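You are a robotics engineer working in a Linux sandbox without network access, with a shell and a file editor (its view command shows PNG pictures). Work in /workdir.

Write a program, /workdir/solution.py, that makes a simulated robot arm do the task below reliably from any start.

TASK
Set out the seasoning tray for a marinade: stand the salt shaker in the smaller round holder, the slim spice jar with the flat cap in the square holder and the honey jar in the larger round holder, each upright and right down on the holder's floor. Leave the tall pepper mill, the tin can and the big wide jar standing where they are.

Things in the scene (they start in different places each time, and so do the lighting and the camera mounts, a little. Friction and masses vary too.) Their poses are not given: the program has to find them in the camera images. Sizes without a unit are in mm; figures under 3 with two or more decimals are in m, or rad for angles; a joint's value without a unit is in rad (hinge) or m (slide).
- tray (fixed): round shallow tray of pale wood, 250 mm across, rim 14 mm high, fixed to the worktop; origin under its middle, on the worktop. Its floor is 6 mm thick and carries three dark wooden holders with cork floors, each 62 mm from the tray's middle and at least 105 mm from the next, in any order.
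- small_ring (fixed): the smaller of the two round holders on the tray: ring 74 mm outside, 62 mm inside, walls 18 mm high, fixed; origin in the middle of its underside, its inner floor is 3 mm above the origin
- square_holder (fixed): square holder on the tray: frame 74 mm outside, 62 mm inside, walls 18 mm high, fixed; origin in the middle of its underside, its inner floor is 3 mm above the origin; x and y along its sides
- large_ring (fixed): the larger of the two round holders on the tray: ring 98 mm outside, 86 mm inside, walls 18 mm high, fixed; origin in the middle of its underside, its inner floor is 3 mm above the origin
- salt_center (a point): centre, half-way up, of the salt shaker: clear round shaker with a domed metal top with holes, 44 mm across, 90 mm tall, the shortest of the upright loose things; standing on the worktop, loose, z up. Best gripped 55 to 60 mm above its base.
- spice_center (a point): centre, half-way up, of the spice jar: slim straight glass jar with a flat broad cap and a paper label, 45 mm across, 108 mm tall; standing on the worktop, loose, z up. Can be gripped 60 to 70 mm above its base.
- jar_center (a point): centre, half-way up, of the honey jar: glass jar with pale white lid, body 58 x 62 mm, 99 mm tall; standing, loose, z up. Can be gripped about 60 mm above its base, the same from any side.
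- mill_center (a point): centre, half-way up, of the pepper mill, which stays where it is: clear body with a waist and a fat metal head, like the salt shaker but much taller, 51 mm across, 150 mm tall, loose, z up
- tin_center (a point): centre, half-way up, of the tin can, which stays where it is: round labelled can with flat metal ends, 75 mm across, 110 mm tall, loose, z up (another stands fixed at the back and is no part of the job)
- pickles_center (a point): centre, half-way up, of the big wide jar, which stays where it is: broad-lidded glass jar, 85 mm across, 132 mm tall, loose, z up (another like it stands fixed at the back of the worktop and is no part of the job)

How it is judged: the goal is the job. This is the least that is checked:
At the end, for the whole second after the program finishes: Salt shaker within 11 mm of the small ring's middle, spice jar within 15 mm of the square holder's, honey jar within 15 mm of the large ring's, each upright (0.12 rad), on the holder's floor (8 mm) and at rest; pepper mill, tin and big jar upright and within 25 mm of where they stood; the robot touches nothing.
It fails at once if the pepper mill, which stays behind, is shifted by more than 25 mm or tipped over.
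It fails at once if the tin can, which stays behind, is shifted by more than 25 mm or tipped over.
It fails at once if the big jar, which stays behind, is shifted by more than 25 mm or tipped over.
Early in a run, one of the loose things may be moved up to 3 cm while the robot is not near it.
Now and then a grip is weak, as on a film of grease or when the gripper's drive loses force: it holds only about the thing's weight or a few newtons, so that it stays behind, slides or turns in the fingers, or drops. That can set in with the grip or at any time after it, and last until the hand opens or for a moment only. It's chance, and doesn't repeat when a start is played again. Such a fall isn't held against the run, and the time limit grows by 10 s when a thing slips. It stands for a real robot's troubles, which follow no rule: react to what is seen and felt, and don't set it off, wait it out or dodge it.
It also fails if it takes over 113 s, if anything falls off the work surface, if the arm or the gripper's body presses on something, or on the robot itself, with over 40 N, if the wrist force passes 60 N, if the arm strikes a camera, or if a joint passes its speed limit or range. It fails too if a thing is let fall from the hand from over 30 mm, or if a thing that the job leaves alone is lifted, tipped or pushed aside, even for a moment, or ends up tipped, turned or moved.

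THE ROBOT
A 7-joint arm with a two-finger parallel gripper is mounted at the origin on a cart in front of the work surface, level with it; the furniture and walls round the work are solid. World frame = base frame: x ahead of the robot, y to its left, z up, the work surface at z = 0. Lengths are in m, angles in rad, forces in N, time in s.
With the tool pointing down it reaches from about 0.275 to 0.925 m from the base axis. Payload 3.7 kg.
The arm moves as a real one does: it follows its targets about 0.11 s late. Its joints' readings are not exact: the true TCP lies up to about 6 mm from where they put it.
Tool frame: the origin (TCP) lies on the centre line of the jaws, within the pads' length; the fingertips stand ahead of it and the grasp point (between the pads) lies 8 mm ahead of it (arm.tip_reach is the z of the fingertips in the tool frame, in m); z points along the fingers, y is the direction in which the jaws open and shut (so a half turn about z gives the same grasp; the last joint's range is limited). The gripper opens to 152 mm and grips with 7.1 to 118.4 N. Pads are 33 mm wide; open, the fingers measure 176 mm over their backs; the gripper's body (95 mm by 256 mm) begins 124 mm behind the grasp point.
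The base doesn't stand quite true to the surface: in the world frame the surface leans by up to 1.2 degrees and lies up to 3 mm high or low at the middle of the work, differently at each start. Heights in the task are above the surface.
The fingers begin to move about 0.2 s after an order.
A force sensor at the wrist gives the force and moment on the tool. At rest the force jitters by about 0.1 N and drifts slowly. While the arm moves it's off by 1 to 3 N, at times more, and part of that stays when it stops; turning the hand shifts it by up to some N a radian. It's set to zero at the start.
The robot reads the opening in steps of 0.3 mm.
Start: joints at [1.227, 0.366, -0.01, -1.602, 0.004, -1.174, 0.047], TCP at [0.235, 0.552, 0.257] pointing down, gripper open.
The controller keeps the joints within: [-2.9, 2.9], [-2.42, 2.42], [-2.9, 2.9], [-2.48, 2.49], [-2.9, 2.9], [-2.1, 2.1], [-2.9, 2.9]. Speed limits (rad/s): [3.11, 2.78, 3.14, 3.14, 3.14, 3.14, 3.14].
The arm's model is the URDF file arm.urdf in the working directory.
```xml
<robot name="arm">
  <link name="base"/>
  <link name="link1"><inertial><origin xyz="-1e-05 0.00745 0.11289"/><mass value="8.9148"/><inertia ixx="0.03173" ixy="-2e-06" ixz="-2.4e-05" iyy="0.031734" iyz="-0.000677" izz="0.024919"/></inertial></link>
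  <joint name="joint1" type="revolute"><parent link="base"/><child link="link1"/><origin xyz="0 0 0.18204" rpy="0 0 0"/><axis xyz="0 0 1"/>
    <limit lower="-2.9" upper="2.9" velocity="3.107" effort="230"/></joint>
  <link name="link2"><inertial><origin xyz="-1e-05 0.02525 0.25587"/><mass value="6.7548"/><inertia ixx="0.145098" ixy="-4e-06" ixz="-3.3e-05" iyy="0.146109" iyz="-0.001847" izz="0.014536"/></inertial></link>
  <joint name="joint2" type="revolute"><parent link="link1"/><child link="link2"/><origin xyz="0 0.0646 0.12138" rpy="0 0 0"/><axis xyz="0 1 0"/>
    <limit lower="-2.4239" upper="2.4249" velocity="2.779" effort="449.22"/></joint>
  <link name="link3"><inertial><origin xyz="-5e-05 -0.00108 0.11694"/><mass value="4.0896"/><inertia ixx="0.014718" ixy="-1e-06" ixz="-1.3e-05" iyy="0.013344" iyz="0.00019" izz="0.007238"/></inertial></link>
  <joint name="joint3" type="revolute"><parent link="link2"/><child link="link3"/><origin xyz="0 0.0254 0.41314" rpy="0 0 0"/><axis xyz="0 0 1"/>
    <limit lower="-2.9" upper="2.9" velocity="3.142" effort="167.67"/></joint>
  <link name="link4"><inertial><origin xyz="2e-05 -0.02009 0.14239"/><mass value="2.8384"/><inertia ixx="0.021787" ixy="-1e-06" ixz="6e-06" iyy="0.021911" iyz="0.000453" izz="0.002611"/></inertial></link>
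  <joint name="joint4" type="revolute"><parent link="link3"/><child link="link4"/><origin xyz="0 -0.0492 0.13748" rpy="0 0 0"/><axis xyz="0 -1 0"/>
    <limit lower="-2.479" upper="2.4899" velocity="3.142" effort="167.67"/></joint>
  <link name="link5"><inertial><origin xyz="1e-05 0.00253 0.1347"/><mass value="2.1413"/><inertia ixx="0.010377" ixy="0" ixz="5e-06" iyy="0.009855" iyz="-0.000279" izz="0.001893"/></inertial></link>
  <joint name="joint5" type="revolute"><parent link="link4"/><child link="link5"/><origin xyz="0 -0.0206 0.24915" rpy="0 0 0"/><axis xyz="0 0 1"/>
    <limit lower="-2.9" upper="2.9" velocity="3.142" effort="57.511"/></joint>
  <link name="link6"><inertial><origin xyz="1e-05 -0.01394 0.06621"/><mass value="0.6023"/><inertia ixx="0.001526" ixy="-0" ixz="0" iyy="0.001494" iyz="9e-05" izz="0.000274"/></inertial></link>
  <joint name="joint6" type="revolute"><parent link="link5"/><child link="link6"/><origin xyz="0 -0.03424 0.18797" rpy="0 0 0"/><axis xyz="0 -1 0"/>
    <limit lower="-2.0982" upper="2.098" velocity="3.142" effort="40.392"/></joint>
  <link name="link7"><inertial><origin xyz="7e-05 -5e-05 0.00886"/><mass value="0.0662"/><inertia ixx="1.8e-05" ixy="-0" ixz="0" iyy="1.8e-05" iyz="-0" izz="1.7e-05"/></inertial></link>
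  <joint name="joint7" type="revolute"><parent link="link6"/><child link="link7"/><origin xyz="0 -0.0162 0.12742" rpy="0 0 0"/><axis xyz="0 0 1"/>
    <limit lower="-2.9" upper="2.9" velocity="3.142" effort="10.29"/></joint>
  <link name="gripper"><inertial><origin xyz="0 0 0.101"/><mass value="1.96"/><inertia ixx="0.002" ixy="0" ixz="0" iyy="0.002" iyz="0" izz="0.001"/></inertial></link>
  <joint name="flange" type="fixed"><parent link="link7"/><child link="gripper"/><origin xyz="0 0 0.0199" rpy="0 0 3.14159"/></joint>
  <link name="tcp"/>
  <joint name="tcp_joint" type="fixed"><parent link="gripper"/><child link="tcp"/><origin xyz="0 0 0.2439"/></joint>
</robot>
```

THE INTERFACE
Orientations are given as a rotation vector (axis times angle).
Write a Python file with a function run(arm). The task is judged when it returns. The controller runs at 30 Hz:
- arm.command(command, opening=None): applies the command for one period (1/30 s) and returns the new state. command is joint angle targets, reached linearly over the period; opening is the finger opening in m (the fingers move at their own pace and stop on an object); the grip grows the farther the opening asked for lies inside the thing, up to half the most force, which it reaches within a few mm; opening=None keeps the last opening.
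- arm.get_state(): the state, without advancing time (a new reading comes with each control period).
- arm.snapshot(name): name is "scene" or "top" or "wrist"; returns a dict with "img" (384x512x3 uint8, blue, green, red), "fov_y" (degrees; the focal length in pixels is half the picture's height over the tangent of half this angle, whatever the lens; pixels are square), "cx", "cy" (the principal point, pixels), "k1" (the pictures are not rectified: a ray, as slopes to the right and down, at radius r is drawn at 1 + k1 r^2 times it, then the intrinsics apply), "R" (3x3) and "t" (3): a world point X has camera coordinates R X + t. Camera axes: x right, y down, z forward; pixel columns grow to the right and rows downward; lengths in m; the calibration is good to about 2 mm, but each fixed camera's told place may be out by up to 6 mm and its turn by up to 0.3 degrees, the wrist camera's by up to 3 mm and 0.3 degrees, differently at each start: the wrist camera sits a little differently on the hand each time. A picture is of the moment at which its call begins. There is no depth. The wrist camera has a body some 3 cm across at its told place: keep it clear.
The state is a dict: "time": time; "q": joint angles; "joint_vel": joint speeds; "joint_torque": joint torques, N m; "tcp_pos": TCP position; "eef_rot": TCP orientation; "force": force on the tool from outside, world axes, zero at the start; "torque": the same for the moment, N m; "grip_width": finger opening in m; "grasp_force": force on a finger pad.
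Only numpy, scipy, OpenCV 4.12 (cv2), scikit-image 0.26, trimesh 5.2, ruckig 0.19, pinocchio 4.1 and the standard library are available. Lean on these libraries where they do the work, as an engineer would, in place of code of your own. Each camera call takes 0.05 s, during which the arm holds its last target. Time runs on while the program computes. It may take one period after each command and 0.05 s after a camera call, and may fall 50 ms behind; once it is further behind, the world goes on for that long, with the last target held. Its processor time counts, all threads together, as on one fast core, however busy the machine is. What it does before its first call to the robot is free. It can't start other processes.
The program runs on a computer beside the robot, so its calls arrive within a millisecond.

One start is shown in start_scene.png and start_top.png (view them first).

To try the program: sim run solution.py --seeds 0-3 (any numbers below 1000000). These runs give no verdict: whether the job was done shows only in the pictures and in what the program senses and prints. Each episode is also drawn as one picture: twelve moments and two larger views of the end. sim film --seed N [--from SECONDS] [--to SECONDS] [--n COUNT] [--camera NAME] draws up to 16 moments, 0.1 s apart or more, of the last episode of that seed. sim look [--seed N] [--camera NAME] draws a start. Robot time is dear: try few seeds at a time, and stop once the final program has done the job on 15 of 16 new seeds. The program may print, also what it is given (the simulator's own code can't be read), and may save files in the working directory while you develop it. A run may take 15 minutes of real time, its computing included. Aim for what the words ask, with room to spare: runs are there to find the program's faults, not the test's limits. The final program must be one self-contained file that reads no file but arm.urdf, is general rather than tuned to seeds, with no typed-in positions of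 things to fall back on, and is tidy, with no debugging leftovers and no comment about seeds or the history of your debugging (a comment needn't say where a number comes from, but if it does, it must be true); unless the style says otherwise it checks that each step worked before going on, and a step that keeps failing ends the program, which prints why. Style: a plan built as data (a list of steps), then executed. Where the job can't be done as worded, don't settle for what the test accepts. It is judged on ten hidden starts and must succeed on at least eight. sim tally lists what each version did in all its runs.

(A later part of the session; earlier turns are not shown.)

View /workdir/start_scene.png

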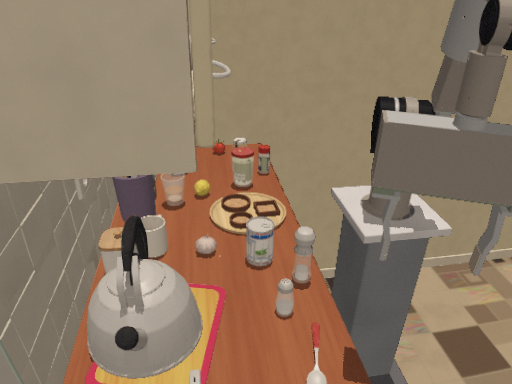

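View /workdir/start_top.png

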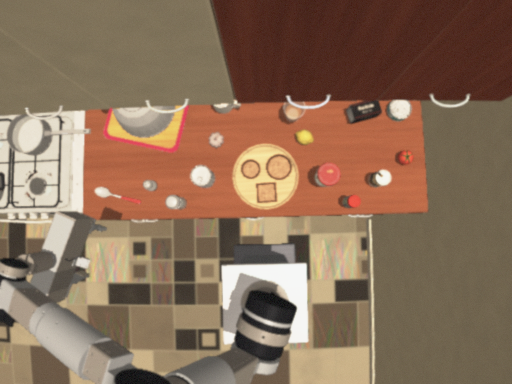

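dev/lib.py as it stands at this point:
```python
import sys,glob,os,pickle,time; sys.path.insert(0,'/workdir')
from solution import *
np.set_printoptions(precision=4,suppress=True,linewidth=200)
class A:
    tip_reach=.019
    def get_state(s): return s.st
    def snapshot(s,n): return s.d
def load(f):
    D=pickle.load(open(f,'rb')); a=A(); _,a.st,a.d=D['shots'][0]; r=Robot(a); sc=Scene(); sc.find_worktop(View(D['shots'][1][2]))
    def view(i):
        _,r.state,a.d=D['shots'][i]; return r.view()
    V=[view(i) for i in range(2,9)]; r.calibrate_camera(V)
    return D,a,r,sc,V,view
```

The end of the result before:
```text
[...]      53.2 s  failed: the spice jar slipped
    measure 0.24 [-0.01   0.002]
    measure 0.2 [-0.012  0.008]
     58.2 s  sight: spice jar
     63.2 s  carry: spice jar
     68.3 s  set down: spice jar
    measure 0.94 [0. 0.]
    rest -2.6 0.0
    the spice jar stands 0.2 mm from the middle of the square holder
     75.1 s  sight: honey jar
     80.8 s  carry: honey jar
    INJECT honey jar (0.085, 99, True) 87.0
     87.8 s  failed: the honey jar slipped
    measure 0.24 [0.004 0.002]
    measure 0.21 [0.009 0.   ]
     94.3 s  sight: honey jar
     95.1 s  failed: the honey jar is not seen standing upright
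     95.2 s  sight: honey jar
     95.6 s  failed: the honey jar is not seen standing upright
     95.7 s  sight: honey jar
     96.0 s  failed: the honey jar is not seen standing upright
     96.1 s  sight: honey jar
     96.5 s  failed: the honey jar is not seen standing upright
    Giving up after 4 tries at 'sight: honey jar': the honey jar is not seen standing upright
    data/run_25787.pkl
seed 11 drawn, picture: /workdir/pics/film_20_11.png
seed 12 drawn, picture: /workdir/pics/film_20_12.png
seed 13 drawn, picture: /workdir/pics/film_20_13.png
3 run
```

```bash
cd /workdir; rm data/run_25787.pkl; sim film --seed 12 --from 75.4 --to 81.4 --n 16 --camera wrist; sim film --seed 13 --from 86.8 --to 95 --n 16 --camera wrist; ls -t pics | head -2; python3 -c "
import cv2,glob,os
f=sorted(glob.glob('pics/part*'),key=os.path.getmtime)[-2:]
cv2.imwrite('/tmp/a.png',cv2.imread(f[0]));cv2.imwrite('/tmp/b.png',cv2.imread(f[1]))"
```

View /tmp/a.png

View /tmp/b.png

```text
picture: /workdir/pics/part_1_12.png
picture: /workdir/pics/part_2_13.png
part_2_13.png
part_1_12.png
```

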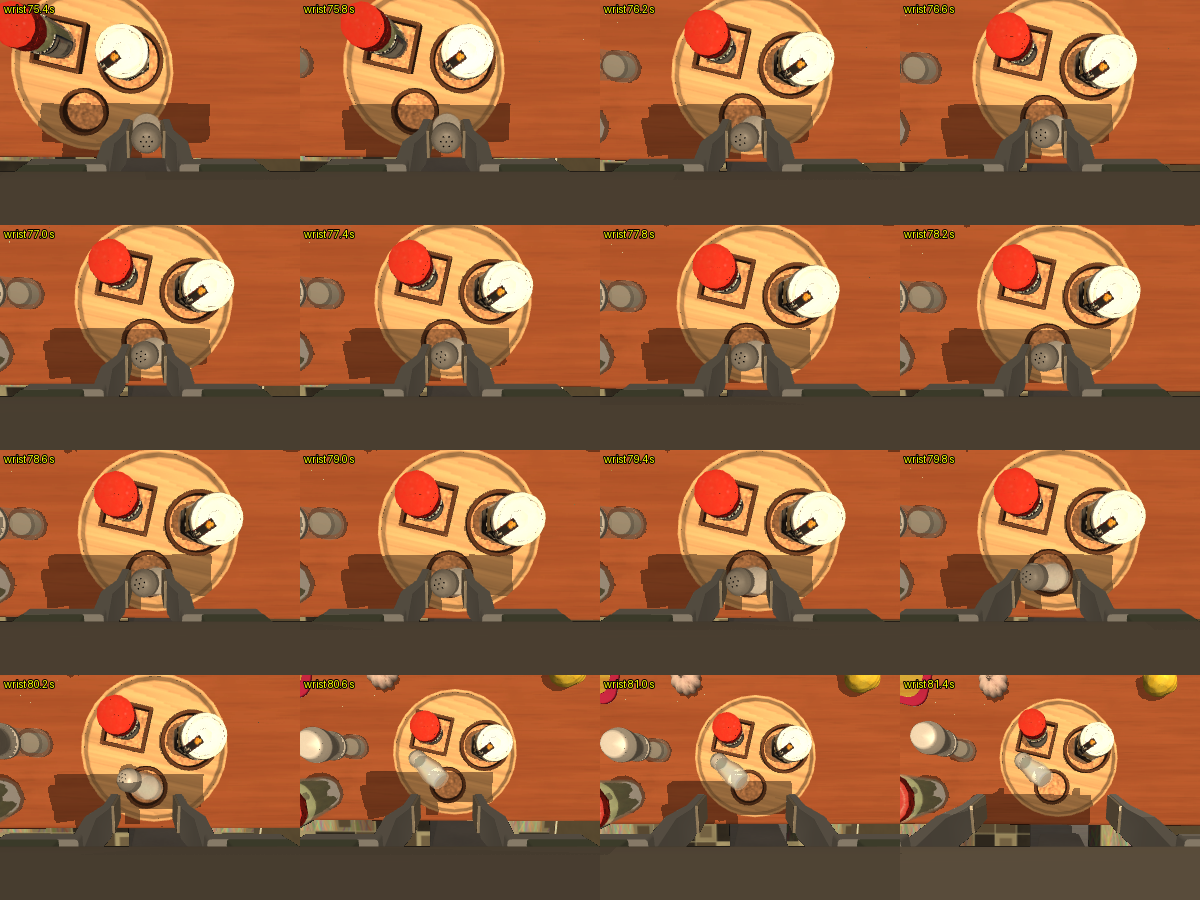

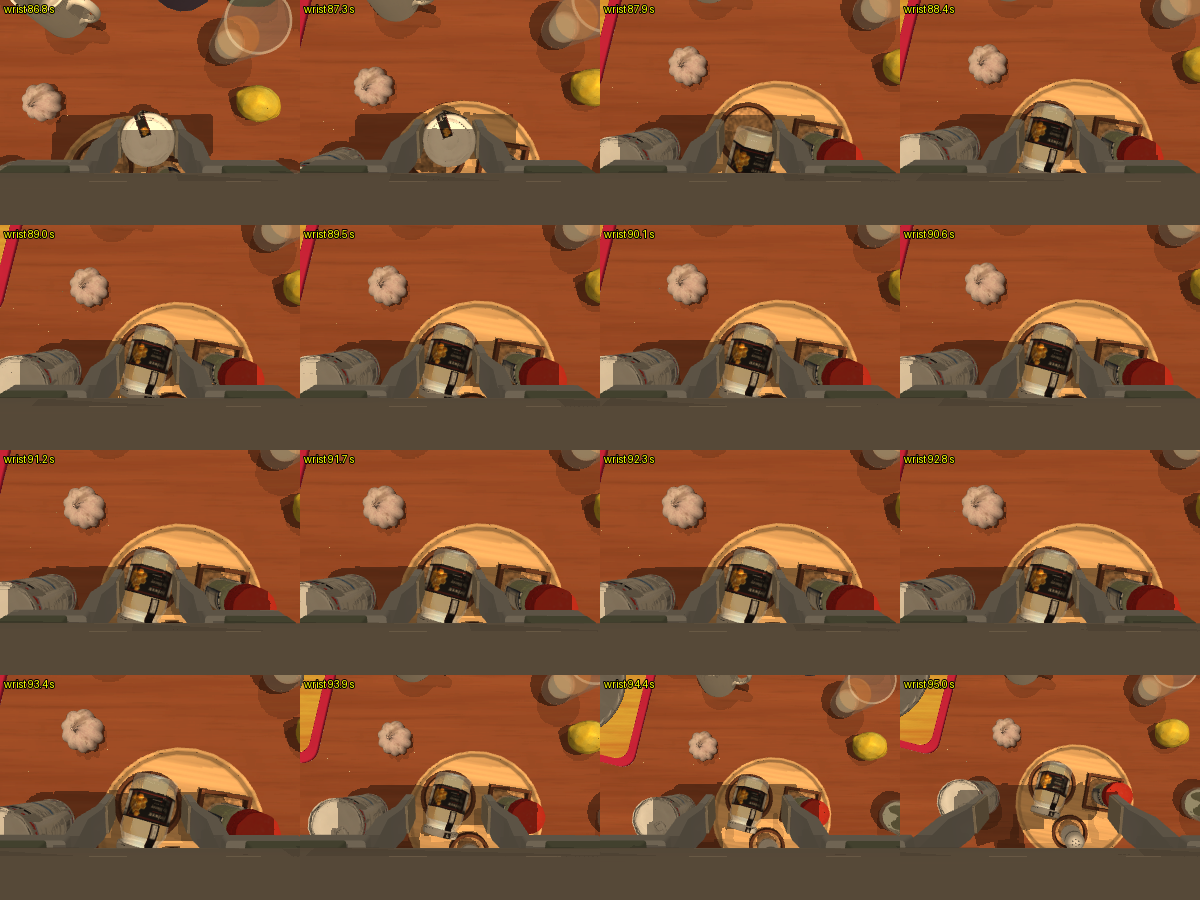

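```bash
cd /workdir; cat > dev/marg.py <<'E'
from lib import *
R=[]
for f in sorted(glob.glob('data/run_*')):
    D,a,r,sc,V,view=load(f); top=fit_shape([View(D['shots'][1][2])],TRAY,sc.tray,spans=(.008,)).score
    F=sc.find_things(V[1:]); sc.find_holders(V[0]); row=[]
    for th,ft in zip(sc.things,F):
        o=[fit_shape(V[1:],th.shape,np.r_[xy,0],z_play=.01) for xy in find_discs(V[1:],sc.work_grid(.002),*th.head,th.shape.colour,5)]
        row.append('%.2f/%.2f/%.1f'%(ft.score,max([x.score for x in o if np.linalg.norm(x.pos-ft.pos)>.03 and x.views>1.2]+[0]),ft.views))
    R.append([ft.pos[2]-sc.surface(ft.pos) for ft in F])
    print(f[9:-4],'%.2f'%top,*row,[round(fit_shape([V[0]],m.holder.shape,m.holder.pos,m.holder.yaw,spans=(.003,)).score,2) for m in sc.movers],r.camera_shift*1e3,round(sc.front,3),sc.ends,sc.plane[1:])
print(np.mean(R,0)*1e3,np.std(R,0)*1e3)
E
python3 dev/marg.py
```

```text
1036 0.55 0.64/0.31/3.8 0.92/0.14/2.4 0.84/0.43/2.4 0.79/0.30/2.7 0.81/0.22/3.3 0.89/0.09/1.7 [0.76, 0.91, 0.85] [ 1.2395  1.2261 -0.2671] 0.332 [-0.628  0.708] [0.0007 0.0054]
10755 0.55 0.77/0.43/3.0 0.94/0.21/3.0 0.89/0.34/2.0 0.81/0.37/3.4 0.90/0.26/2.6 0.95/0.19/2.0 [0.72, 0.86, 0.75] [0.5278 0.1391 1.1369] 0.328 [-0.64   0.696] [-0.0093  0.0001]
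11468 0.43 0.69/0.45/3.0 0.89/0.12/3.3 0.81/0.33/2.4 0.77/0.37/1.9 0.80/0.18/2.5 0.89/0.17/3.0 [0.84, 0.78, 0.83] [ 0.3195 -1.5055  2.0779] 0.332 [-0.64  0.7 ] [-0.0041  0.0056]
14077 0.63 0.80/0.45/2.4 0.95/0.14/2.3 0.74/0.41/2.4 0.68/0.39/3.3 0.82/0.20/3.5 0.93/0.10/1.9 [0.87, 0.96, 0.79] [-0.0133 -0.6181  1.0206] 0.332 [-0.64   0.696] [-0.0071  0.0072]
14583 0.75 0.59/0.23/3.7 0.87/0.18/3.0 0.77/0.42/3.4 0.80/0.35/2.2 0.81/0.22/2.6 0.92/0.20/1.9 [0.81, 0.89, 0.79] [-0.9201 -0.6972 -0.312 ] 0.324 [-0.636  0.7  ] [-0.0025  0.0006]
14789 0.74 0.78/0.31/2.2 0.94/0.22/3.0 0.82/0.36/3.4 0.72/0.37/2.6 0.81/0.21/2.3 0.92/0.21/2.9 [0.72, 0.83, 0.81] [-2.3922 -1.4998 -0.0001] 0.328 [-0.632  0.704] [-0.0103  0.0117]
20889 0.56 0.78/0.41/2.3 0.91/0.12/2.1 0.81/0.36/2.8 0.73/0.36/2.6 0.85/0.23/3.5 0.91/0.00/3.0 [0.85, 0.69, 0.74] [-0.5928 -2.2166  1.0956] 0.34 [-0.636  0.7  ] [-0.0018 -0.0096]
22745 0.41 0.71/0.30/2.8 0.93/0.13/3.0 0.80/0.37/3.6 0.82/0.29/3.3 0.82/0.24/2.4 0.90/0.10/1.6 [0.8, 0.91, 0.79] [ 1.9294 -1.2535  0.0997] 0.336 [-0.628  0.708] [-0.0017  0.0139]
6441 0.51 0.68/0.40/3.0 0.94/0.12/3.0 0.82/0.39/3.4 0.80/0.33/2.2 0.89/0.22/2.6 0.92/0.12/3.0 [0.73, 0.83, 0.89] [ 1.8844 -1.9997  0.0001] 0.324 [-0.636  0.696] [ 0.0011 -0.0057]
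7810 0.49 0.84/0.42/2.0 0.96/0.13/2.1 0.84/0.32/3.4 0.75/0.38/3.4 0.87/0.20/2.2 0.91/0.10/2.8 [0.76, 0.94, 0.87] [-0.8521 -0.2344  1.649 ] 0.332 [-0.636  0.7  ] [-0.0097 -0.0119]
8598 0.49 0.69/0.36/3.3 0.84/0.15/3.3 0.77/0.34/2.3 0.74/0.42/2.5 0.80/0.18/2.6 0.88/0.10/1.8 [0.82, 0.94, 0.82] [ 0.309  -0.2538  1.004 ] 0.336 [-0.632  0.708] [-0.0048  0.0128]
[ 2.3479 -0.8601  0.3942 -2.27    1.3317  1.4749] [1.4786 0.9083 1.3505 1.2951 1.3485 1.0716]
```

```bash
cd /workdir; cat > dev/prof2.py <<'E'
from lib import *
k=int(sys.argv[1]); S=[]
for f in sorted(glob.glob('data/run_*')):
    D,a,r,sc,V,view=load(f); F=sc.find_things(V[1:]); th=sc.things[k]
    S.append(([v for v in V[1:] if abs(v.eye[1]-th.pos[1])<.42],th.pos.copy()))
def sc_(L):
    F=[fit_shape(V,Shape([tuple(l) for l in L],th.shape.colour),p,z_play=.01,spans=(.004,.003)) for V,p in S]; dz=np.mean([f.pos[2]-p[2] for f,(V,p) in zip(F,S)])
    return np.mean([f.score for f in F])-15*abs(dz),F,dz
L=np.array(th.shape.levels); b=b0=sc_(L)[0]
for it in range(4):
    for i in range(len(L)):
        for d in ((0,.001),(0,-.001),(0,.0005),(0,-.0005),(.002,0),(-.002,0),(.005,0),(-.005,0)):
            M=L.copy(); M[i]+=d
            if not 0<=M[i,0]<=th.height or M[i,1]>th.radius+.0001: continue
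            v=sc_(M)[0]
            if v>b+.002: b,L=v,M
print(th.name,round(b0,2),round(b,2),(L*1000).round(1).tolist(),[round(f.score,2) for f in sc_(L)[1]],sc_(L)[2])
E
for k in 0 3; do python3 dev/prof2.py $k & done; wait
```

```bash
cd /workdir; cat solution.py
```

```text
salt shaker 0.69 0.75 [[4.0, 19.0], [16.0, 20.5], [35.0, 21.5], [64.0, 17.0], [76.0, 18.0], [82.0, 16.0], [87.0, 8.0]] [0.7, 0.78, 0.71, 0.81, 0.66, 0.84, 0.79, 0.69, 0.71, 0.88, 0.7] 5.771136869782572e-06
pepper mill 0.73 0.81 [[8.0, 25.0], [33.0, 23.0], [92.0, 24.0], [118.0, 24.0], [134.0, 25.5], [141.0, 23.5], [148.0, 19.0]] [0.81, 0.85, 0.8, 0.7, 0.84, 0.78, 0.75, 0.87, 0.89, 0.81, 0.77] -4.154826068192554e-05
```

```text
"""Set out the seasoning tray: salt shaker, spice jar and honey jar into their holders.

The top camera finds the worktop and the tray. The wrist camera then surveys the worktop, and every
thing and holder is placed by fitting its known outline to colour edges. Things are carried low and
round the obstacles, watched in the hand, so that one that slips only settles on its base.
The job is a list of steps (build_plan) run by execute().
"""
import itertools
from dataclasses import dataclass, field, replace

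import cv2
import numpy as np
import pinocchio as pin
import ruckig
from scipy import ndimage
from scipy.linalg import null_space
from scipy.optimize import least_squares
from scipy.spatial.transform import Rotation
from skimage.feature import peak_local_max
from skimage.graph import MCP_Geometric

cv2.setNumThreads(1)

# Robot (m, rad, s, N). A hand pose is (x, y, z, yaw, lean) of the grasp point; a positive lean
# swings the wrist back towards the robot, about the jaw axis.
DT = 1 / 30
UP = np.array([0, 0, 1, 0, 0])
JOINT_LIMITS = np.array([2.9, 2.42, 2.9, 2.48, 2.9, 2.1, 2.9]) - 0.02
JOINT_SPEED = 2.2
POSTURE_WEIGHTS = np.array([0, 0, 0.15, 0, 0.05, 0, 1])
GRASP_AHEAD = 0.008
FULL_OPENING = 0.152
FINGER_HALF_WIDTH, FINGER_THICKNESS = 0.0165, 0.012
BODY_HALF_SIZE, BODY_BEHIND = (0.0475, 0.128), 0.124
WRIST_BEHIND = 0.399            # from the grasp point to joint 6
SHOULDER_HEIGHT = 0.303
WRIST_MIN_REACH = 0.365         # from the shoulder; the elbow nears its limit inside this
WRIST_HOUSING = (0.123, 0.043)  # how far joint 6's motor sticks out to the left, and its radius

# The wall cupboards limit how far forward the wrist may be: their handles while the grasp point is
# above LOW_HAND, their doors while it is below.
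HIGH_LIMIT, LOW_LIMIT, LOW_HAND = 0.555, 0.585, 0.085

# Motion
LOOK_LEAN = np.radians(12)      # the wrist camera then looks almost straight down
SURVEY_HEIGHT, LOOK_HEIGHT = 0.27, 0.19
FREE_SPEED, CARRY_SPEED = 0.5, 0.15
FEEL_SPEED, TOUCH_SPEED = 0.009, 0.005      # where contact is possible, and where it is expected
CARRY_HEIGHT = 0.012            # of a carried thing's base over whatever is beneath it
SIDE_MARGIN = 0.012
JAW_PLAY = 0.028                # opening beyond the thing's width
SQUEEZE = 0.020                 # how far inside the thing the jaws are sent
TOUCH_FORCE, BUMP_FORCE = 3.5, 18.0
WATCH_PERIOD = 0.22             # between pictures of a carried thing

# Tray
TRAY_RADIUS, TRAY_RIM, TRAY_FLOOR = 0.125, 0.014, 0.006
HOLDER_ORBIT, HOLDER_WALL = 0.062, 0.006
HOLDER_FLOOR, HOLDER_TOP = TRAY_FLOOR + 0.003, TRAY_FLOOR + 0.018
SEATED_BELOW = HOLDER_FLOOR + 0.008          # a base this low is on a holder's floor, not on its wall

# Colour contrasts, as weights on (log R/G, log G/B), which shadows hardly change. Each is scaled
# so that the step into the thing is about 1.
PALE, RED, PALE_WOOD, DARK_WOOD = (-1.0, -1.2), (1.0, -1.4), (-2.6, 0.0), (4.5, 0.0)

GOOD_FIT = 0.55
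MAX_TRIES = 4


class StepFailed(Exception):
    """A step's check did not pass; the message says why."""


# ---------------------------------------------------------------- shapes

def circle(count):
    angle = np.arange(count) * 2 * np.pi / count
    return np.c_[np.cos(angle), np.sin(angle)]


def turn(yaw):
    return np.array([[np.cos(yaw), -np.sin(yaw)], [np.sin(yaw), np.cos(yaw)]])


@dataclass(eq=False)
class Shape:
    """An upright round or square body, given by its (height, half width) at a few levels."""
    levels: list
    colour: tuple
    square: bool = False

    def outline(self, pos, yaw, eye):
        """Points of the silhouette seen from eye, and their level, outward normals."""
        if self.square:
            normals = np.repeat(circle(4), 9, axis=0)
            unit = normals + np.tile(np.linspace(-0.8, 0.8, 9), 4)[:, None] * normals[:, ::-1]
        else:
            unit = normals = circle(48)
        heights, radii = np.array(self.levels).T
        points = np.vstack([np.c_[pos[:2] + r * unit @ turn(yaw).T, np.full(len(unit), pos[2] + z)]
                            for z, r in self.levels])
        along = (pos[2] + heights[:, None] - eye[2]) / (points[:, 2] - eye[2])
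        crossing = (eye[:2] + along[..., None] * (points[:, :2] - eye[:2]) - pos[:2]) @ turn(yaw)
        reach = np.linalg.norm(crossing, ord=np.inf if self.square else 2, axis=2)
        keep = (reach > radii[:, None] - 1e-4).all(axis=0)
        return points[keep], np.tile(normals @ turn(yaw).T, (len(radii), 1))[keep]


def shape_mm(levels, colour, square=False):
    return Shape([(z / 1000, r / 1000) for z, r in levels], colour, square)


@dataclass(eq=False)
class Holder:
    name: str
    radius: float
    square: bool = False
    pos: np.ndarray = None      # on the worktop, under the holder's middle
    yaw: float = 0.0

    @property
    def shape(self):
        return Shape([(TRAY_FLOOR, self.radius), (HOLDER_TOP, self.radius)], DARK_WOOD, self.square)


@dataclass(eq=False)
class Thing:
    name: str
    radius: float
    height: float
    head: tuple                 # (height, radius) of the lid or top, where it is widest
    shape: Shape                # the part that stands out by its colour
    holder: Holder = None
    grip_height: float = None
    pos: np.ndarray = None      # middle of the base
    seated: bool = False        # seen standing in its holder


TRAY = Shape([(0.0, TRAY_RADIUS), (TRAY_RIM, TRAY_RADIUS)], PALE_WOOD)


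def catalogue():
    return [
        Thing("salt shaker", 0.022, 0.090, (0.074, 0.017),
              shape_mm([(6, 19.5), (18, 21.5), (35, 21.5), (64, 17), (74, 17), (82, 14.5), (87, 8)], PALE),
              Holder("small ring", 0.037), 0.057),
        Thing("spice jar", 0.0225, 0.108, (0.100, 0.0225),
              shape_mm([(93, 22.5), (107, 22.5)], RED),
              Holder("square holder", 0.037, square=True), 0.065),
        Thing("honey jar", 0.031, 0.099, (0.095, 0.029),
              shape_mm([(2, 29), (26, 29), (50, 29), (73, 29), (91, 29.5), (98, 28.5)], PALE),
              Holder("large ring", 0.049), 0.060),
        Thing("pepper mill", 0.0255, 0.150, (0.134, 0.0255),
              shape_mm([(6, 24), (33, 22), (92, 23), (118, 24), (134, 25.5), (141, 25), (148, 19)], PALE)),
        Thing("tin can", 0.0375, 0.110, (0.108, 0.0375),
              shape_mm([(2, 37.5), (38, 37.5), (74, 37.5), (109, 37.5)], PALE)),
        Thing("big jar", 0.0425, 0.132, (0.126, 0.041),
              shape_mm([(123, 41), (128, 41)], RED)),
    ]


# ---------------------------------------------------------------- vision

def log_colours(shot):
    return np.log(cv2.GaussianBlur(shot["img"].astype(np.float32), (0, 0), 0.7) + 3)


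class View:
    """A picture as colour ratios, with its camera model and the pixels that the hand hides."""

    def __init__(self, shot):
        self.R, self.t = np.array(shot["R"]), np.array(shot["t"])
        self.focal = shot["img"].shape[0] / 2 / np.tan(np.radians(shot["fov_y"]) / 2)
        self.centre, self.k1 = np.array([shot["cx"], shot["cy"]]), shot["k1"]
        self.hidden = np.zeros(shot["img"].shape[:2], np.uint8)
        log = log_colours(shot)
        self.chroma = np.dstack([log[..., 2] - log[..., 1], log[..., 1] - log[..., 0]])

    @property
    def eye(self):
        return -self.R.T @ self.t

    def project(self, points):
        cam = points @ self.R.T + self.t
        slope = np.clip(cam[..., :2] / np.maximum(cam[..., 2:], 1e-3), -1.3, 1.3)
        bend = 1 + self.k1 * (slope ** 2).sum(-1, keepdims=True)
        return (slope * bend * self.focal + self.centre).astype(np.float32)

    def sample(self, points):
        """Colour ratios at a 2-D array of world points; NaN where they can't be seen."""
        pixels = self.project(points)
        chroma = cv2.remap(self.chroma, pixels, None, cv2.INTER_LINEAR, borderMode=cv2.BORDER_REPLICATE)
        chroma[cv2.remap(self.hidden, pixels, None, cv2.INTER_NEAREST, borderValue=1) > 0] = np.nan
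        return chroma

    def cover(self, points):
        """Mask of the pixels within the convex hull of the points."""
        hull = cv2.convexHull(np.round(self.project(points)).astype(np.int32))
        return cv2.fillConvexPoly(np.zeros_like(self.hidden), hull, 1)


class Grid:
    """A level raster over the world; rows run along x."""

    def __init__(self, x_range, y_range, step):
        self.step = step
        self.xy = np.dstack(np.meshgrid(np.arange(*x_range, step), np.arange(*y_range, step), indexing="ij"))

    def at(self, z):
        return np.dstack([self.xy, np.full(self.xy.shape[:2], z)])

    def cell(self, xy):
        index = np.round((xy[:2] - self.xy[0, 0]) / self.step).astype(int)
        return tuple(np.clip(index, 0, np.array(self.xy.shape[:2]) - 1))


def find_discs(views, grid, z, radius, colour, count):
    """The count places at height z that look most like a disc of that radius in all the views."""
    size = int((radius + 0.012) / grid.step)
    distance = np.hypot(*np.mgrid[-size:size + 1, -size:size + 1]) * grid.step - radius
    bands = [((distance > a) & (distance < b)).astype(np.float32) for a, b in ((-0.012, 0), (0, 0.012))]
    total, weight = 0, 0
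    for view in views:
        value = view.sample(grid.at(z)) @ np.float32(colour)
        seen = np.isfinite(value).astype(np.float32)
        shares = [cv2.filter2D(seen, -1, b / b.sum()) for b in bands]
        inner, outer = [cv2.filter2D(np.nan_to_num(value), -1, b / b.sum()) / np.maximum(s, 1e-3)
                        for b, s in zip(bands, shares)]
        usable = np.minimum(*shares) > 0.7
        total, weight = total + usable * (inner - outer), weight + usable
    peaks = peak_local_max(total / (weight + 0.5), min_distance=int(0.02 / grid.step),
                           num_peaks=count, exclude_border=False)
    return [grid.xy[tuple(p)] for p in peaks]


def find_edges(view, points, normals, colour, span):
    """Per point: how far along its normal the best colour edge lies, and how strong it is."""
    step = 0.0005
    offsets = np.arange(-span - 0.002, span + 0.002 + step / 2, step)
    lines = points[:, None] + offsets[:, None] * np.c_[normals, np.zeros(len(normals))][:, None]
    value = view.sample(lines) @ np.float32(colour)
    seen = np.isfinite(value).all(axis=1)
    value = np.nan_to_num(value)
    drop = value[:, :-8] - value[:, 8:]
    slope = -ndimage.gaussian_filter1d(value, 1.5, axis=1, order=1, mode="nearest")[:, 4:-4]
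    best = slope.argmax(axis=1)
    return offsets[4:-4][best], np.clip(drop[np.arange(len(best)), best] / 0.5, 0, 1), seen


@dataclass
class Fit:
    pos: np.ndarray
    yaw: float
    score: float                # share of the outline in view that lies on a clear edge
    views: float                # how many whole outlines' worth was in view


def fit_shape(views, shape, pos, yaw=0.0, z_play=0.0, spans=(0.010, 0.006, 0.004, 0.003)):
    """Slide the shape (and raise it, by about z_play at most) until its outline meets the edges."""
    pos, z_start = np.array(pos, float), pos[2]
    for span in spans:
        rows, gaps, strengths, in_view = [], [], [], 0.0
        for view in views:
            points, normals = shape.outline(pos, yaw, view.eye)
            gap, strength, seen = find_edges(view, points, normals, shape.colour, span)
            ray, arm = points - view.eye, points[:, :2] - pos[:2]
            rise = -(normals * ray[:, :2]).sum(axis=1) / ray[:, 2]
            spin = arm[:, 0] * normals[:, 1] - arm[:, 1] * normals[:, 0]
            rows.append(np.c_[normals, rise, spin, np.ones(len(gap))][seen])
            gaps.append(gap[seen])
            strengths.append(strength[seen])
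            in_view += seen.mean()
        if in_view < 0.3:
            return Fit(pos, yaw, 0.0, in_view)
        rows, gaps, strengths = np.vstack(rows), np.concatenate(gaps), np.concatenate(strengths)
        # Unknowns: x, y, z, yaw and a common swelling of the outline.
        prior = (0.003 / np.array([0.05, 0.05, z_play + 1e-6, 0.5, 0.0004])) ** 2
        pull = prior * [0, 0, z_start - pos[2], 0, 0]
        change = np.zeros(5)
        for scale in np.geomspace(span, span / 4, 5):
            weight = strengths ** 2 / (1 + ((gaps - rows @ change) / scale) ** 2) ** 2
            change = np.linalg.solve(rows.T * weight @ rows + np.diag(prior), rows.T * weight @ gaps + pull)
        pos, yaw = pos + change[:3], yaw + change[3]
    misses = gaps - rows[:, :4] @ change[:4]
    return Fit(pos, yaw, float(np.mean(strengths * np.exp(-(misses / 0.002) ** 2))), in_view)


def search_shape(views, thing, around, radius, z_play=0.0):
    """The best fit of the thing within about radius of a base position."""
    grid = Grid(around[0] + np.array([-1, 1]) * (radius + 0.05),
                around[1] + np.array([-1, 1]) * (radius + 0.05), 0.002)
    spots = find_discs(views, grid, around[2] + thing.head[0], thing.head[1], thing.shape.colour, 4)
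    starts = [around] + [np.r_[xy, around[2]] for xy in spots if np.linalg.norm(xy - around[:2]) < radius]
    return max((fit_shape(views, thing.shape, s, z_play=z_play) for s in starts), key=lambda f: f.score)


class Scene:
    """What is known of the worktop and all that stands on it."""

    def __init__(self):
        self.things = catalogue()
        self.movers = [t for t in self.things if t.holder]
        self.tray = self.front = self.ends = None
        self.plane = np.zeros(3)
        self.clutter = []       # (x, y, radius, height) of anything else on the worktop

    def surface(self, xy):
        return self.plane @ [1, xy[0], xy[1]]

    def find_worktop(self, top):
        grid = Grid((0.2, 0.8), (-0.9, 0.9), 0.004)
        spots = find_discs([top], grid, TRAY_RIM, TRAY_RADIUS, PALE_WOOD, 5)
        fits = [fit_shape([top], TRAY, np.r_[xy, 0], spans=(0.015, 0.008)) for xy in spots]
        best = max(fits, key=lambda f: f.score)
        if best.score < 0.2:
            raise StepFailed("the top camera shows no tray")
        self.tray = best.pos
        chroma = top.sample(grid.at(0))
        patches, _ = ndimage.label(np.linalg.norm(chroma - self.wood_colour([top]), axis=2) < 0.15)
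        wood = grid.xy[patches == np.bincount(patches[patches > 0]).argmax()]
        wood = wood[wood[:, 0] < self.tray[0] + TRAY_RADIUS]
        self.front = np.percentile(wood[:, 0], 0.5)
        self.ends = np.percentile(wood[:, 1], [0.2, 99.8])

    def wood_colour(self, views):
        ring = np.c_[self.tray[:2] + (TRAY_RADIUS + 0.02) * circle(90), np.zeros(90)]
        return np.nanmedian(np.vstack([v.sample(ring[None])[0] for v in views]), axis=0)

    def work_grid(self, step):
        return Grid((self.front, self.tray[0] + TRAY_RADIUS + 0.05), self.ends + [0.02, -0.02], step)

    def find_things(self, views):
        """Tell the things apart by how well each outline fits, and the surface by their heights."""
        grid, options = self.work_grid(0.002), []
        for thing in self.things:
            spots = find_discs(views, grid, *thing.head, thing.shape.colour, 5)
< truncated lines 337-693 >
... wrist camera does not show the fingertips")
        self.camera_shift = self.camera_shift - fit.pos
        for view in views:
            view.t = view.t + view.R @ view.hand[1] @ fit.pos
        return fit


@dataclass
class Fingertips:
    """The inner and front edges of the open fingers' tips, in the tool frame."""
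    half_opening: float
    reach: float
    colour: tuple = PALE

    def outline(self, pos, yaw, eye):
        points, normals = [], []
        for side in (-1, 1):
            for x in np.linspace(-0.011, 0.011, 12):
                points.append([x, side * self.half_opening, self.reach])
                normals.append([0, -side])
            for y in np.linspace(0.003, 0.007, 8):
                points.append([FINGER_HALF_WIDTH, side * (self.half_opening + y), self.reach])
                normals.append([1, 0])
        return pos + points, np.array(normals, float)


# ---------------------------------------------------------------- steps

class Job:
    """The steps of the plan. Each checks its own result and raises StepFailed if it is wrong."""

    def __init__(self, arm):
        self.robot, self.scene = Robot(arm), Scene()
        self.route = None
        self.hold = None

    def look(self, xy, z=LOOK_HEIGHT):
        robot = self.robot
        robot.opening = FULL_OPENING
        pose = robot.pose_to_view(xy, z + self.scene.surface(xy))
        pose[1] = max(pose[1], self.scene.ends[0] + BODY_HALF_SIZE[1] + 0.03)
        while wrist_front(pose[:2], *pose[3:]) > HIGH_LIMIT:
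            pose[0] -= 0.005
        robot.move(pose)
        robot.wait(0.35)
        return robot.view()

    def find_worktop(self):
        self.scene.find_worktop(View(self.robot.arm.snapshot("top")))

    def survey(self):
        """Look at the tray, then along the whole worktop in a zigzag, and work out what stands where."""
        scene = self.scene
        views = [self.look(scene.tray - [0.03, 0, 0])]
        stations = np.linspace(scene.ends[0] + 0.18, scene.ends[1] - 0.2, 6)
        for depth, y in zip(itertools.cycle((0.11, 0.05)), stations):
            views.append(self.look(np.array([scene.front + depth, y]), SURVEY_HEIGHT))
        self.robot.calibrate_camera(views)
        scene.find_things(views[1:])
        scene.find_clutter(views[1:])
        scene.find_holders(views[0])

    def locate(self, thing):
        """Place the thing exactly, from straight above, and see whether it stands in its holder."""
        for _ in range(2):
            view = self.look(thing.pos)
            fit = search_shape([view], thing, thing.pos, 0.07)
            if fit.score < GOOD_FIT:
                raise StepFailed(f"the {thing.name} is not seen standing upright")
            shift, thing.pos = np.linalg.norm(fit.pos - thing.pos), fit.pos
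            if shift < 0.015:
                break
        self.scene.refresh(view, skip=thing)
        holder = thing.holder
        miss, height = np.linalg.norm((thing.pos - holder.pos)[:2]), thing.pos[2] - holder.pos[2]
        thing.seated = miss < holder.radius - HOLDER_WALL - thing.radius - 0.001 and height < SEATED_BELOW
        if thing.seated:
            print(f"the {thing.name} stands {1000 * miss:.1f} mm from the middle of the {holder.name}")

    def sight(self, thing):
        """Look over the way and at the thing, and plan its route."""
        scene = self.scene
        if min(np.linalg.norm((thing.pos - p)[:2]) for p in (thing.holder.pos, self.robot.point())) > 0.25:
            scene.refresh(self.look(np.array([scene.front + 0.08, 0.55 * thing.pos[1] + 0.45 * scene.tray[1]])))
        self.locate(thing)
        self.route = best_route(scene, thing)
        if self.route is None and not thing.seated:
            raise StepFailed(f"there is no room for the hand round the {thing.name}")

    def grasp(self, thing):
        robot, route = self.robot, self.route
        point = thing.pos + [0, 0, thing.grip_height]
        robot.opening = 2 * thing.radius + JAW_PLAY
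        robot.move(np.r_[point[:2], robot.pose[2], route.yaw, lean_when_high(point[:2], route.yaw, route.lean)])
        robot.wait(0.2)
        way = [np.r_[point[:2], max(LOW_HAND, point[2]), robot.pose[3:]], np.r_[point, route.yaw, route.lean]]
        if not robot.follow(way, CARRY_SPEED, robot.force_watch(BUMP_FORCE)):
            raise StepFailed(f"the hand met something on its way down to the {thing.name}")
        robot.line_up(point)
        self.hold = Hold(robot, thing)
        if self.hold.lost:
            raise StepFailed(f"the fingers did not close on the {thing.name}")

    def way(self):
        """The hand poses along the route."""
        route = self.route
        path = route.path + self.hold.offset
        path[:, 2] += [self.scene.surface(p) for p in path]
        return np.c_[path, np.tile([route.yaw, route.lean], (len(path), 1))]

    def carry(self, thing):
        robot, hold, way = self.robot, self.hold, self.way()
        way[0, 2] = max(way[0, 2], robot.pose[2] + CARRY_HEIGHT)
        for part in (way[:1], way[1:]):
            arrived = robot.follow(part, CARRY_SPEED, lambda: hold.bumped() or hold.slipping())
            robot.wait(0.15)
            if not arrived or hold.slipping(look=True):
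                raise StepFailed(f"the {thing.name} " + ("met something" if hold.bumped() else "slipped"))

    def set_down(self, thing):
        """Feel for the holder's floor; if the thing lands on the wall instead, try a little aside."""
        robot, hold = self.robot, self.hold
        seat, above = thing.holder.pos + [0, 0, HOLDER_FLOOR] + hold.offset, robot.pose[2]
        for aside in np.vstack([np.zeros(2), 0.005 * circle(4)]):
            robot.line_up(np.r_[seat[:2] + aside, robot.point()[2]])
            robot.feel_down(seat[2] + hold.slide, seat[2] - 0.012)
            hold.measure()
            print("rest", round(1000 * (hold.base()[2] - thing.holder.pos[2] - HOLDER_FLOOR), 1), hold.slide)
            if hold.lost or hold.base()[2] - thing.holder.pos[2] < SEATED_BELOW:
                self.let_go()
                return
            robot.move_z(above + hold.slide, CARRY_SPEED)
        raise StepFailed(f"the {thing.name} does not go into the {thing.holder.name}")

    def verify(self, thing):
        self.locate(thing)
        if not thing.seated:
            raise StepFailed(f"the {thing.name} is not down in the middle of the {thing.holder.name}")

    def let_go(self):
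        thing = self.hold.thing
        thing.pos = self.hold.base()
        ground = self.scene.surface(thing.pos)
        if self.scene.is_bare(thing.pos, thing):
            thing.pos[2] = ground
        elif self.hold.lost or thing.pos[2] < ground + SEATED_BELOW:
            thing.pos[2] = ground + HOLDER_FLOOR
        self.robot.set_jaws(2 * thing.radius + JAW_PLAY - 0.006)
        self.hold = None
        self.rise()

    def rise(self):
        robot = self.robot
        x, y, z, yaw, lean = robot.pose
        lean = lean_when_high(robot.pose[:2], yaw, lean)
        tops = (LOW_HAND, self.scene.surface(robot.pose) + LOOK_HEIGHT)
        robot.follow([[x, y, max(z, top), yaw, lean] for top in tops], 0.25)

    def reach_level_ground(self):
        """Take a slipping thing along its route to the nearest place where it can stand."""
        robot, hold, way = self.robot, self.hold, self.way()
        here = np.linalg.norm(way[:, :3] - robot.pose[:3], axis=1).argmin()
        level = [i for i, p in enumerate(way) if self.scene.is_bare(p, hold.thing)]
        there = min(level + [len(way) - 1], key=lambda i: np.linalg.norm(way[i, :2] - way[here, :2]))
        if np.linalg.norm(way[there, :2] - robot.pose[:2]) < 0.008:
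            robot.line_up(np.r_[way[there, :2], robot.point()[2]])
            return
        slide = hold.slide
        robot.move_z(robot.pose[2] + 0.01, CARRY_SPEED)
        robot.wait(0.2)
        hold.measure()
        if hold.slide > slide + 0.004 and not hold.lost:
            robot.move_z(robot.pose[2] - hold.slide, 0.03, robot.force_watch(TOUCH_FORCE))
            hold.grip_afresh()
        if not hold.lost:
            stretch = way[np.linspace(here, there, abs(there - here) + 1).round().astype(int)]
            robot.follow(stretch + UP * (hold.slide + 0.004), 0.08, robot.force_watch(BUMP_FORCE))
            robot.wait(0.2)
            hold.measure()

    def stand_down(self):
        """Lower a badly held thing onto level ground."""
        robot, hold, scene = self.robot, self.hold, self.scene
        hold.measure()
        if not hold.lost and not scene.is_bare(robot.pose, hold.thing):
            self.reach_level_ground()
        if hold.lost:
            return
        ground = scene.surface(robot.pose) + hold.offset[2]
        if scene.is_bare(robot.pose, hold.thing):
            robot.move_z(min(robot.pose[2], ground + hold.MAX_SLIDE), 0.1, robot.force_watch(BUMP_FORCE))
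        else:
            ground += HOLDER_FLOOR
        robot.feel_down(ground + hold.slide, ground - 0.006)
        hold.measure()

    def make_safe(self):
        """After a failed step: put down whatever is in the hand and lift the hand clear."""
        if self.hold:
            self.stand_down()
            self.let_go()
        self.rise()


class Hold:
    """A grip on a thing, and the watch on whether the thing stays as it was gripped.

    The edges on the thing's head are remembered as it is gripped. Later pictures are compared with
    them as they would look had the thing tipped forward or back, slid down or spun.
    """
    MAX_SLIDE = 0.036
    SHIFTS = box(np.linspace(-0.012, 0.012, 25), np.linspace(0, MAX_SLIDE, 19))     # (ahead, down)
    UNMOVED = (np.abs(SHIFTS) < [0.0015, 0.003]).all(axis=1)
    SPINS = np.radians(np.arange(-36, 37, 6))

    def __init__(self, robot, thing):
        self.robot, self.thing = robot, thing
        self.bumped = robot.force_watch(BUMP_FORCE)
        robot.set_jaws(2 * thing.radius - SQUEEZE)
        self.offset = robot.point() - thing.pos
        self.width, self.force = robot.state["grip_width"], robot.state["grasp_force"]
        self.slide, self.next_look = 0.0, robot.state["time"] + WATCH_PERIOD
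        shot = robot.arm.snapshot("wrist")
        height, radius = thing.head
        self.view, self.frame = robot.view(shot), turn(robot.pose[3])
        self.head = np.r_[robot.point()[:2], thing.pos[2] + height]
        spots = Grid((-radius - 0.004, radius + 0.004), (-0.75 * radius, 0.75 * radius), 0.0008).xy.reshape(-1, 2)
        spots = spots[np.linalg.norm(spots, axis=1) < radius + 0.004]
        edges = cv2.remap(self.edges(shot), self.pixels(spots, np.zeros((1, 2))), None, cv2.INTER_LINEAR)[0]
        strongest = np.argsort(-np.linalg.norm(edges, axis=1))[:350]
        self.spots, self.template = spots[strongest], edges[strongest] / (edges[strongest] ** 2).sum()

    @staticmethod
    def edges(shot):
        """Brightness and colour gradients, with their strength levelled."""
        log, fields = log_colours(shot), []
        for image in (0.6 * log[..., 1], log[..., 2] - log[..., 1]):
            gradient = np.dstack([cv2.Sobel(image, -1, *order, scale=1 / 8) for order in ((1, 0), (0, 1))])
            fields.append(gradient / np.sqrt((gradient ** 2).sum(axis=2, keepdims=True) + 0.04 ** 2))
        return np.dstack(fields)

    def pixels(self, spots, shifts):
        points = np.c_[spots @ self.frame.T, np.zeros(len(spots))]
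        moves = np.c_[shifts[:, :1] * self.frame[:, 0], -shifts[:, 1]]
        return self.view.project(self.head + points + moves[:, None])

    def matches(self, edges, spin=0.0):
        """How well the remembered edges, so spun, match at each of the shifts (1 is perfectly)."""
        found = cv2.remap(edges, self.pixels(self.spots @ turn(spin).T, self.SHIFTS), None, cv2.INTER_LINEAR)
        template = self.template.reshape(-1, 2) @ turn(spin)
        return found.reshape(len(found), -1) @ template.ravel()

    @property
    def lost(self):
        return abs(self.robot.state["grip_width"] - 2 * self.thing.radius) > 0.014

    def base(self):
        return self.robot.point() - self.offset - [0, 0, self.slide]

    def slipping(self, look=False):
        """Whether the thing is felt to move in the fingers or, when a look is due, is seen to."""
        state = self.robot.state
        if abs(state["grip_width"] - self.width) > 0.002 or state["grasp_force"] < 0.4 * self.force:
            return True
        if not look and state["time"] < self.next_look:
            return False
        self.next_look = state["time"] + WATCH_PERIOD
        match = self.matches(self.edges(self.robot.arm.snapshot("wrist")))
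        unmoved = match[self.UNMOVED].max()
        return match.max() > unmoved + 0.1 or unmoved < 0.25

    def measure(self):
        """Update how far the thing has slid down, if the picture tells."""
        edges = self.edges(self.robot.arm.snapshot("wrist"))
        match = np.max([self.matches(edges, spin) for spin in self.SPINS], axis=0)
        print("measure", round(match.max(), 2), self.SHIFTS[match.argmax()])
        if match.max() > 0.35:
            self.slide = self.SHIFTS[(match + 0.1 * self.UNMOVED).argmax(), 1]

    def grip_afresh(self):
        self.robot.set_jaws(self.robot.state["grip_width"] + 0.006)
        self.robot.set_jaws(2 * self.thing.radius - SQUEEZE)
        self.measure()


# ---------------------------------------------------------------- plan

@dataclass(frozen=True)
class Step:
    action: str                 # a method of Job
    thing: Thing = None
    back: int = 0               # how many steps to go back after a failure

    def __str__(self):
        return self.action.replace("_", " ") + (f": {self.thing.name}" if self.thing else "")


LOOK_ROUND = [Step("find_worktop"), Step("survey")]


def build_plan(order):
    return [Step(action, thing, back) for thing in order
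            for back, action in enumerate(["sight", "grasp", "carry", "set_down", "verify"])]


def execute(job, plan):
    """Run the steps, going back after a failure. False if one of them keeps failing."""
    failures, index = [0] * len(plan), 0
    while index < len(plan):
        step = plan[index]
        if step.thing and step.thing.seated:
            index += 1
            continue
        print(f"{job.robot.state['time']:5.1f} s  {step}")
        try:
            getattr(job, step.action)(*filter(None, [step.thing]))
            index += 1
        except StepFailed as reason:
            failures[index] += 1
            print(f"{job.robot.state['time']:5.1f} s  failed: {reason}")
            job.make_safe()
            if failures[index] == MAX_TRIES:
                print(f"Giving up after {MAX_TRIES} tries at '{step}': {reason}")
                return False
            index -= step.back
    return True


def run(arm):
    job = Job(arm)
    if execute(job, LOOK_ROUND) and execute(job, build_plan(best_order(job.scene))):
        print("The tray is set out.")
```

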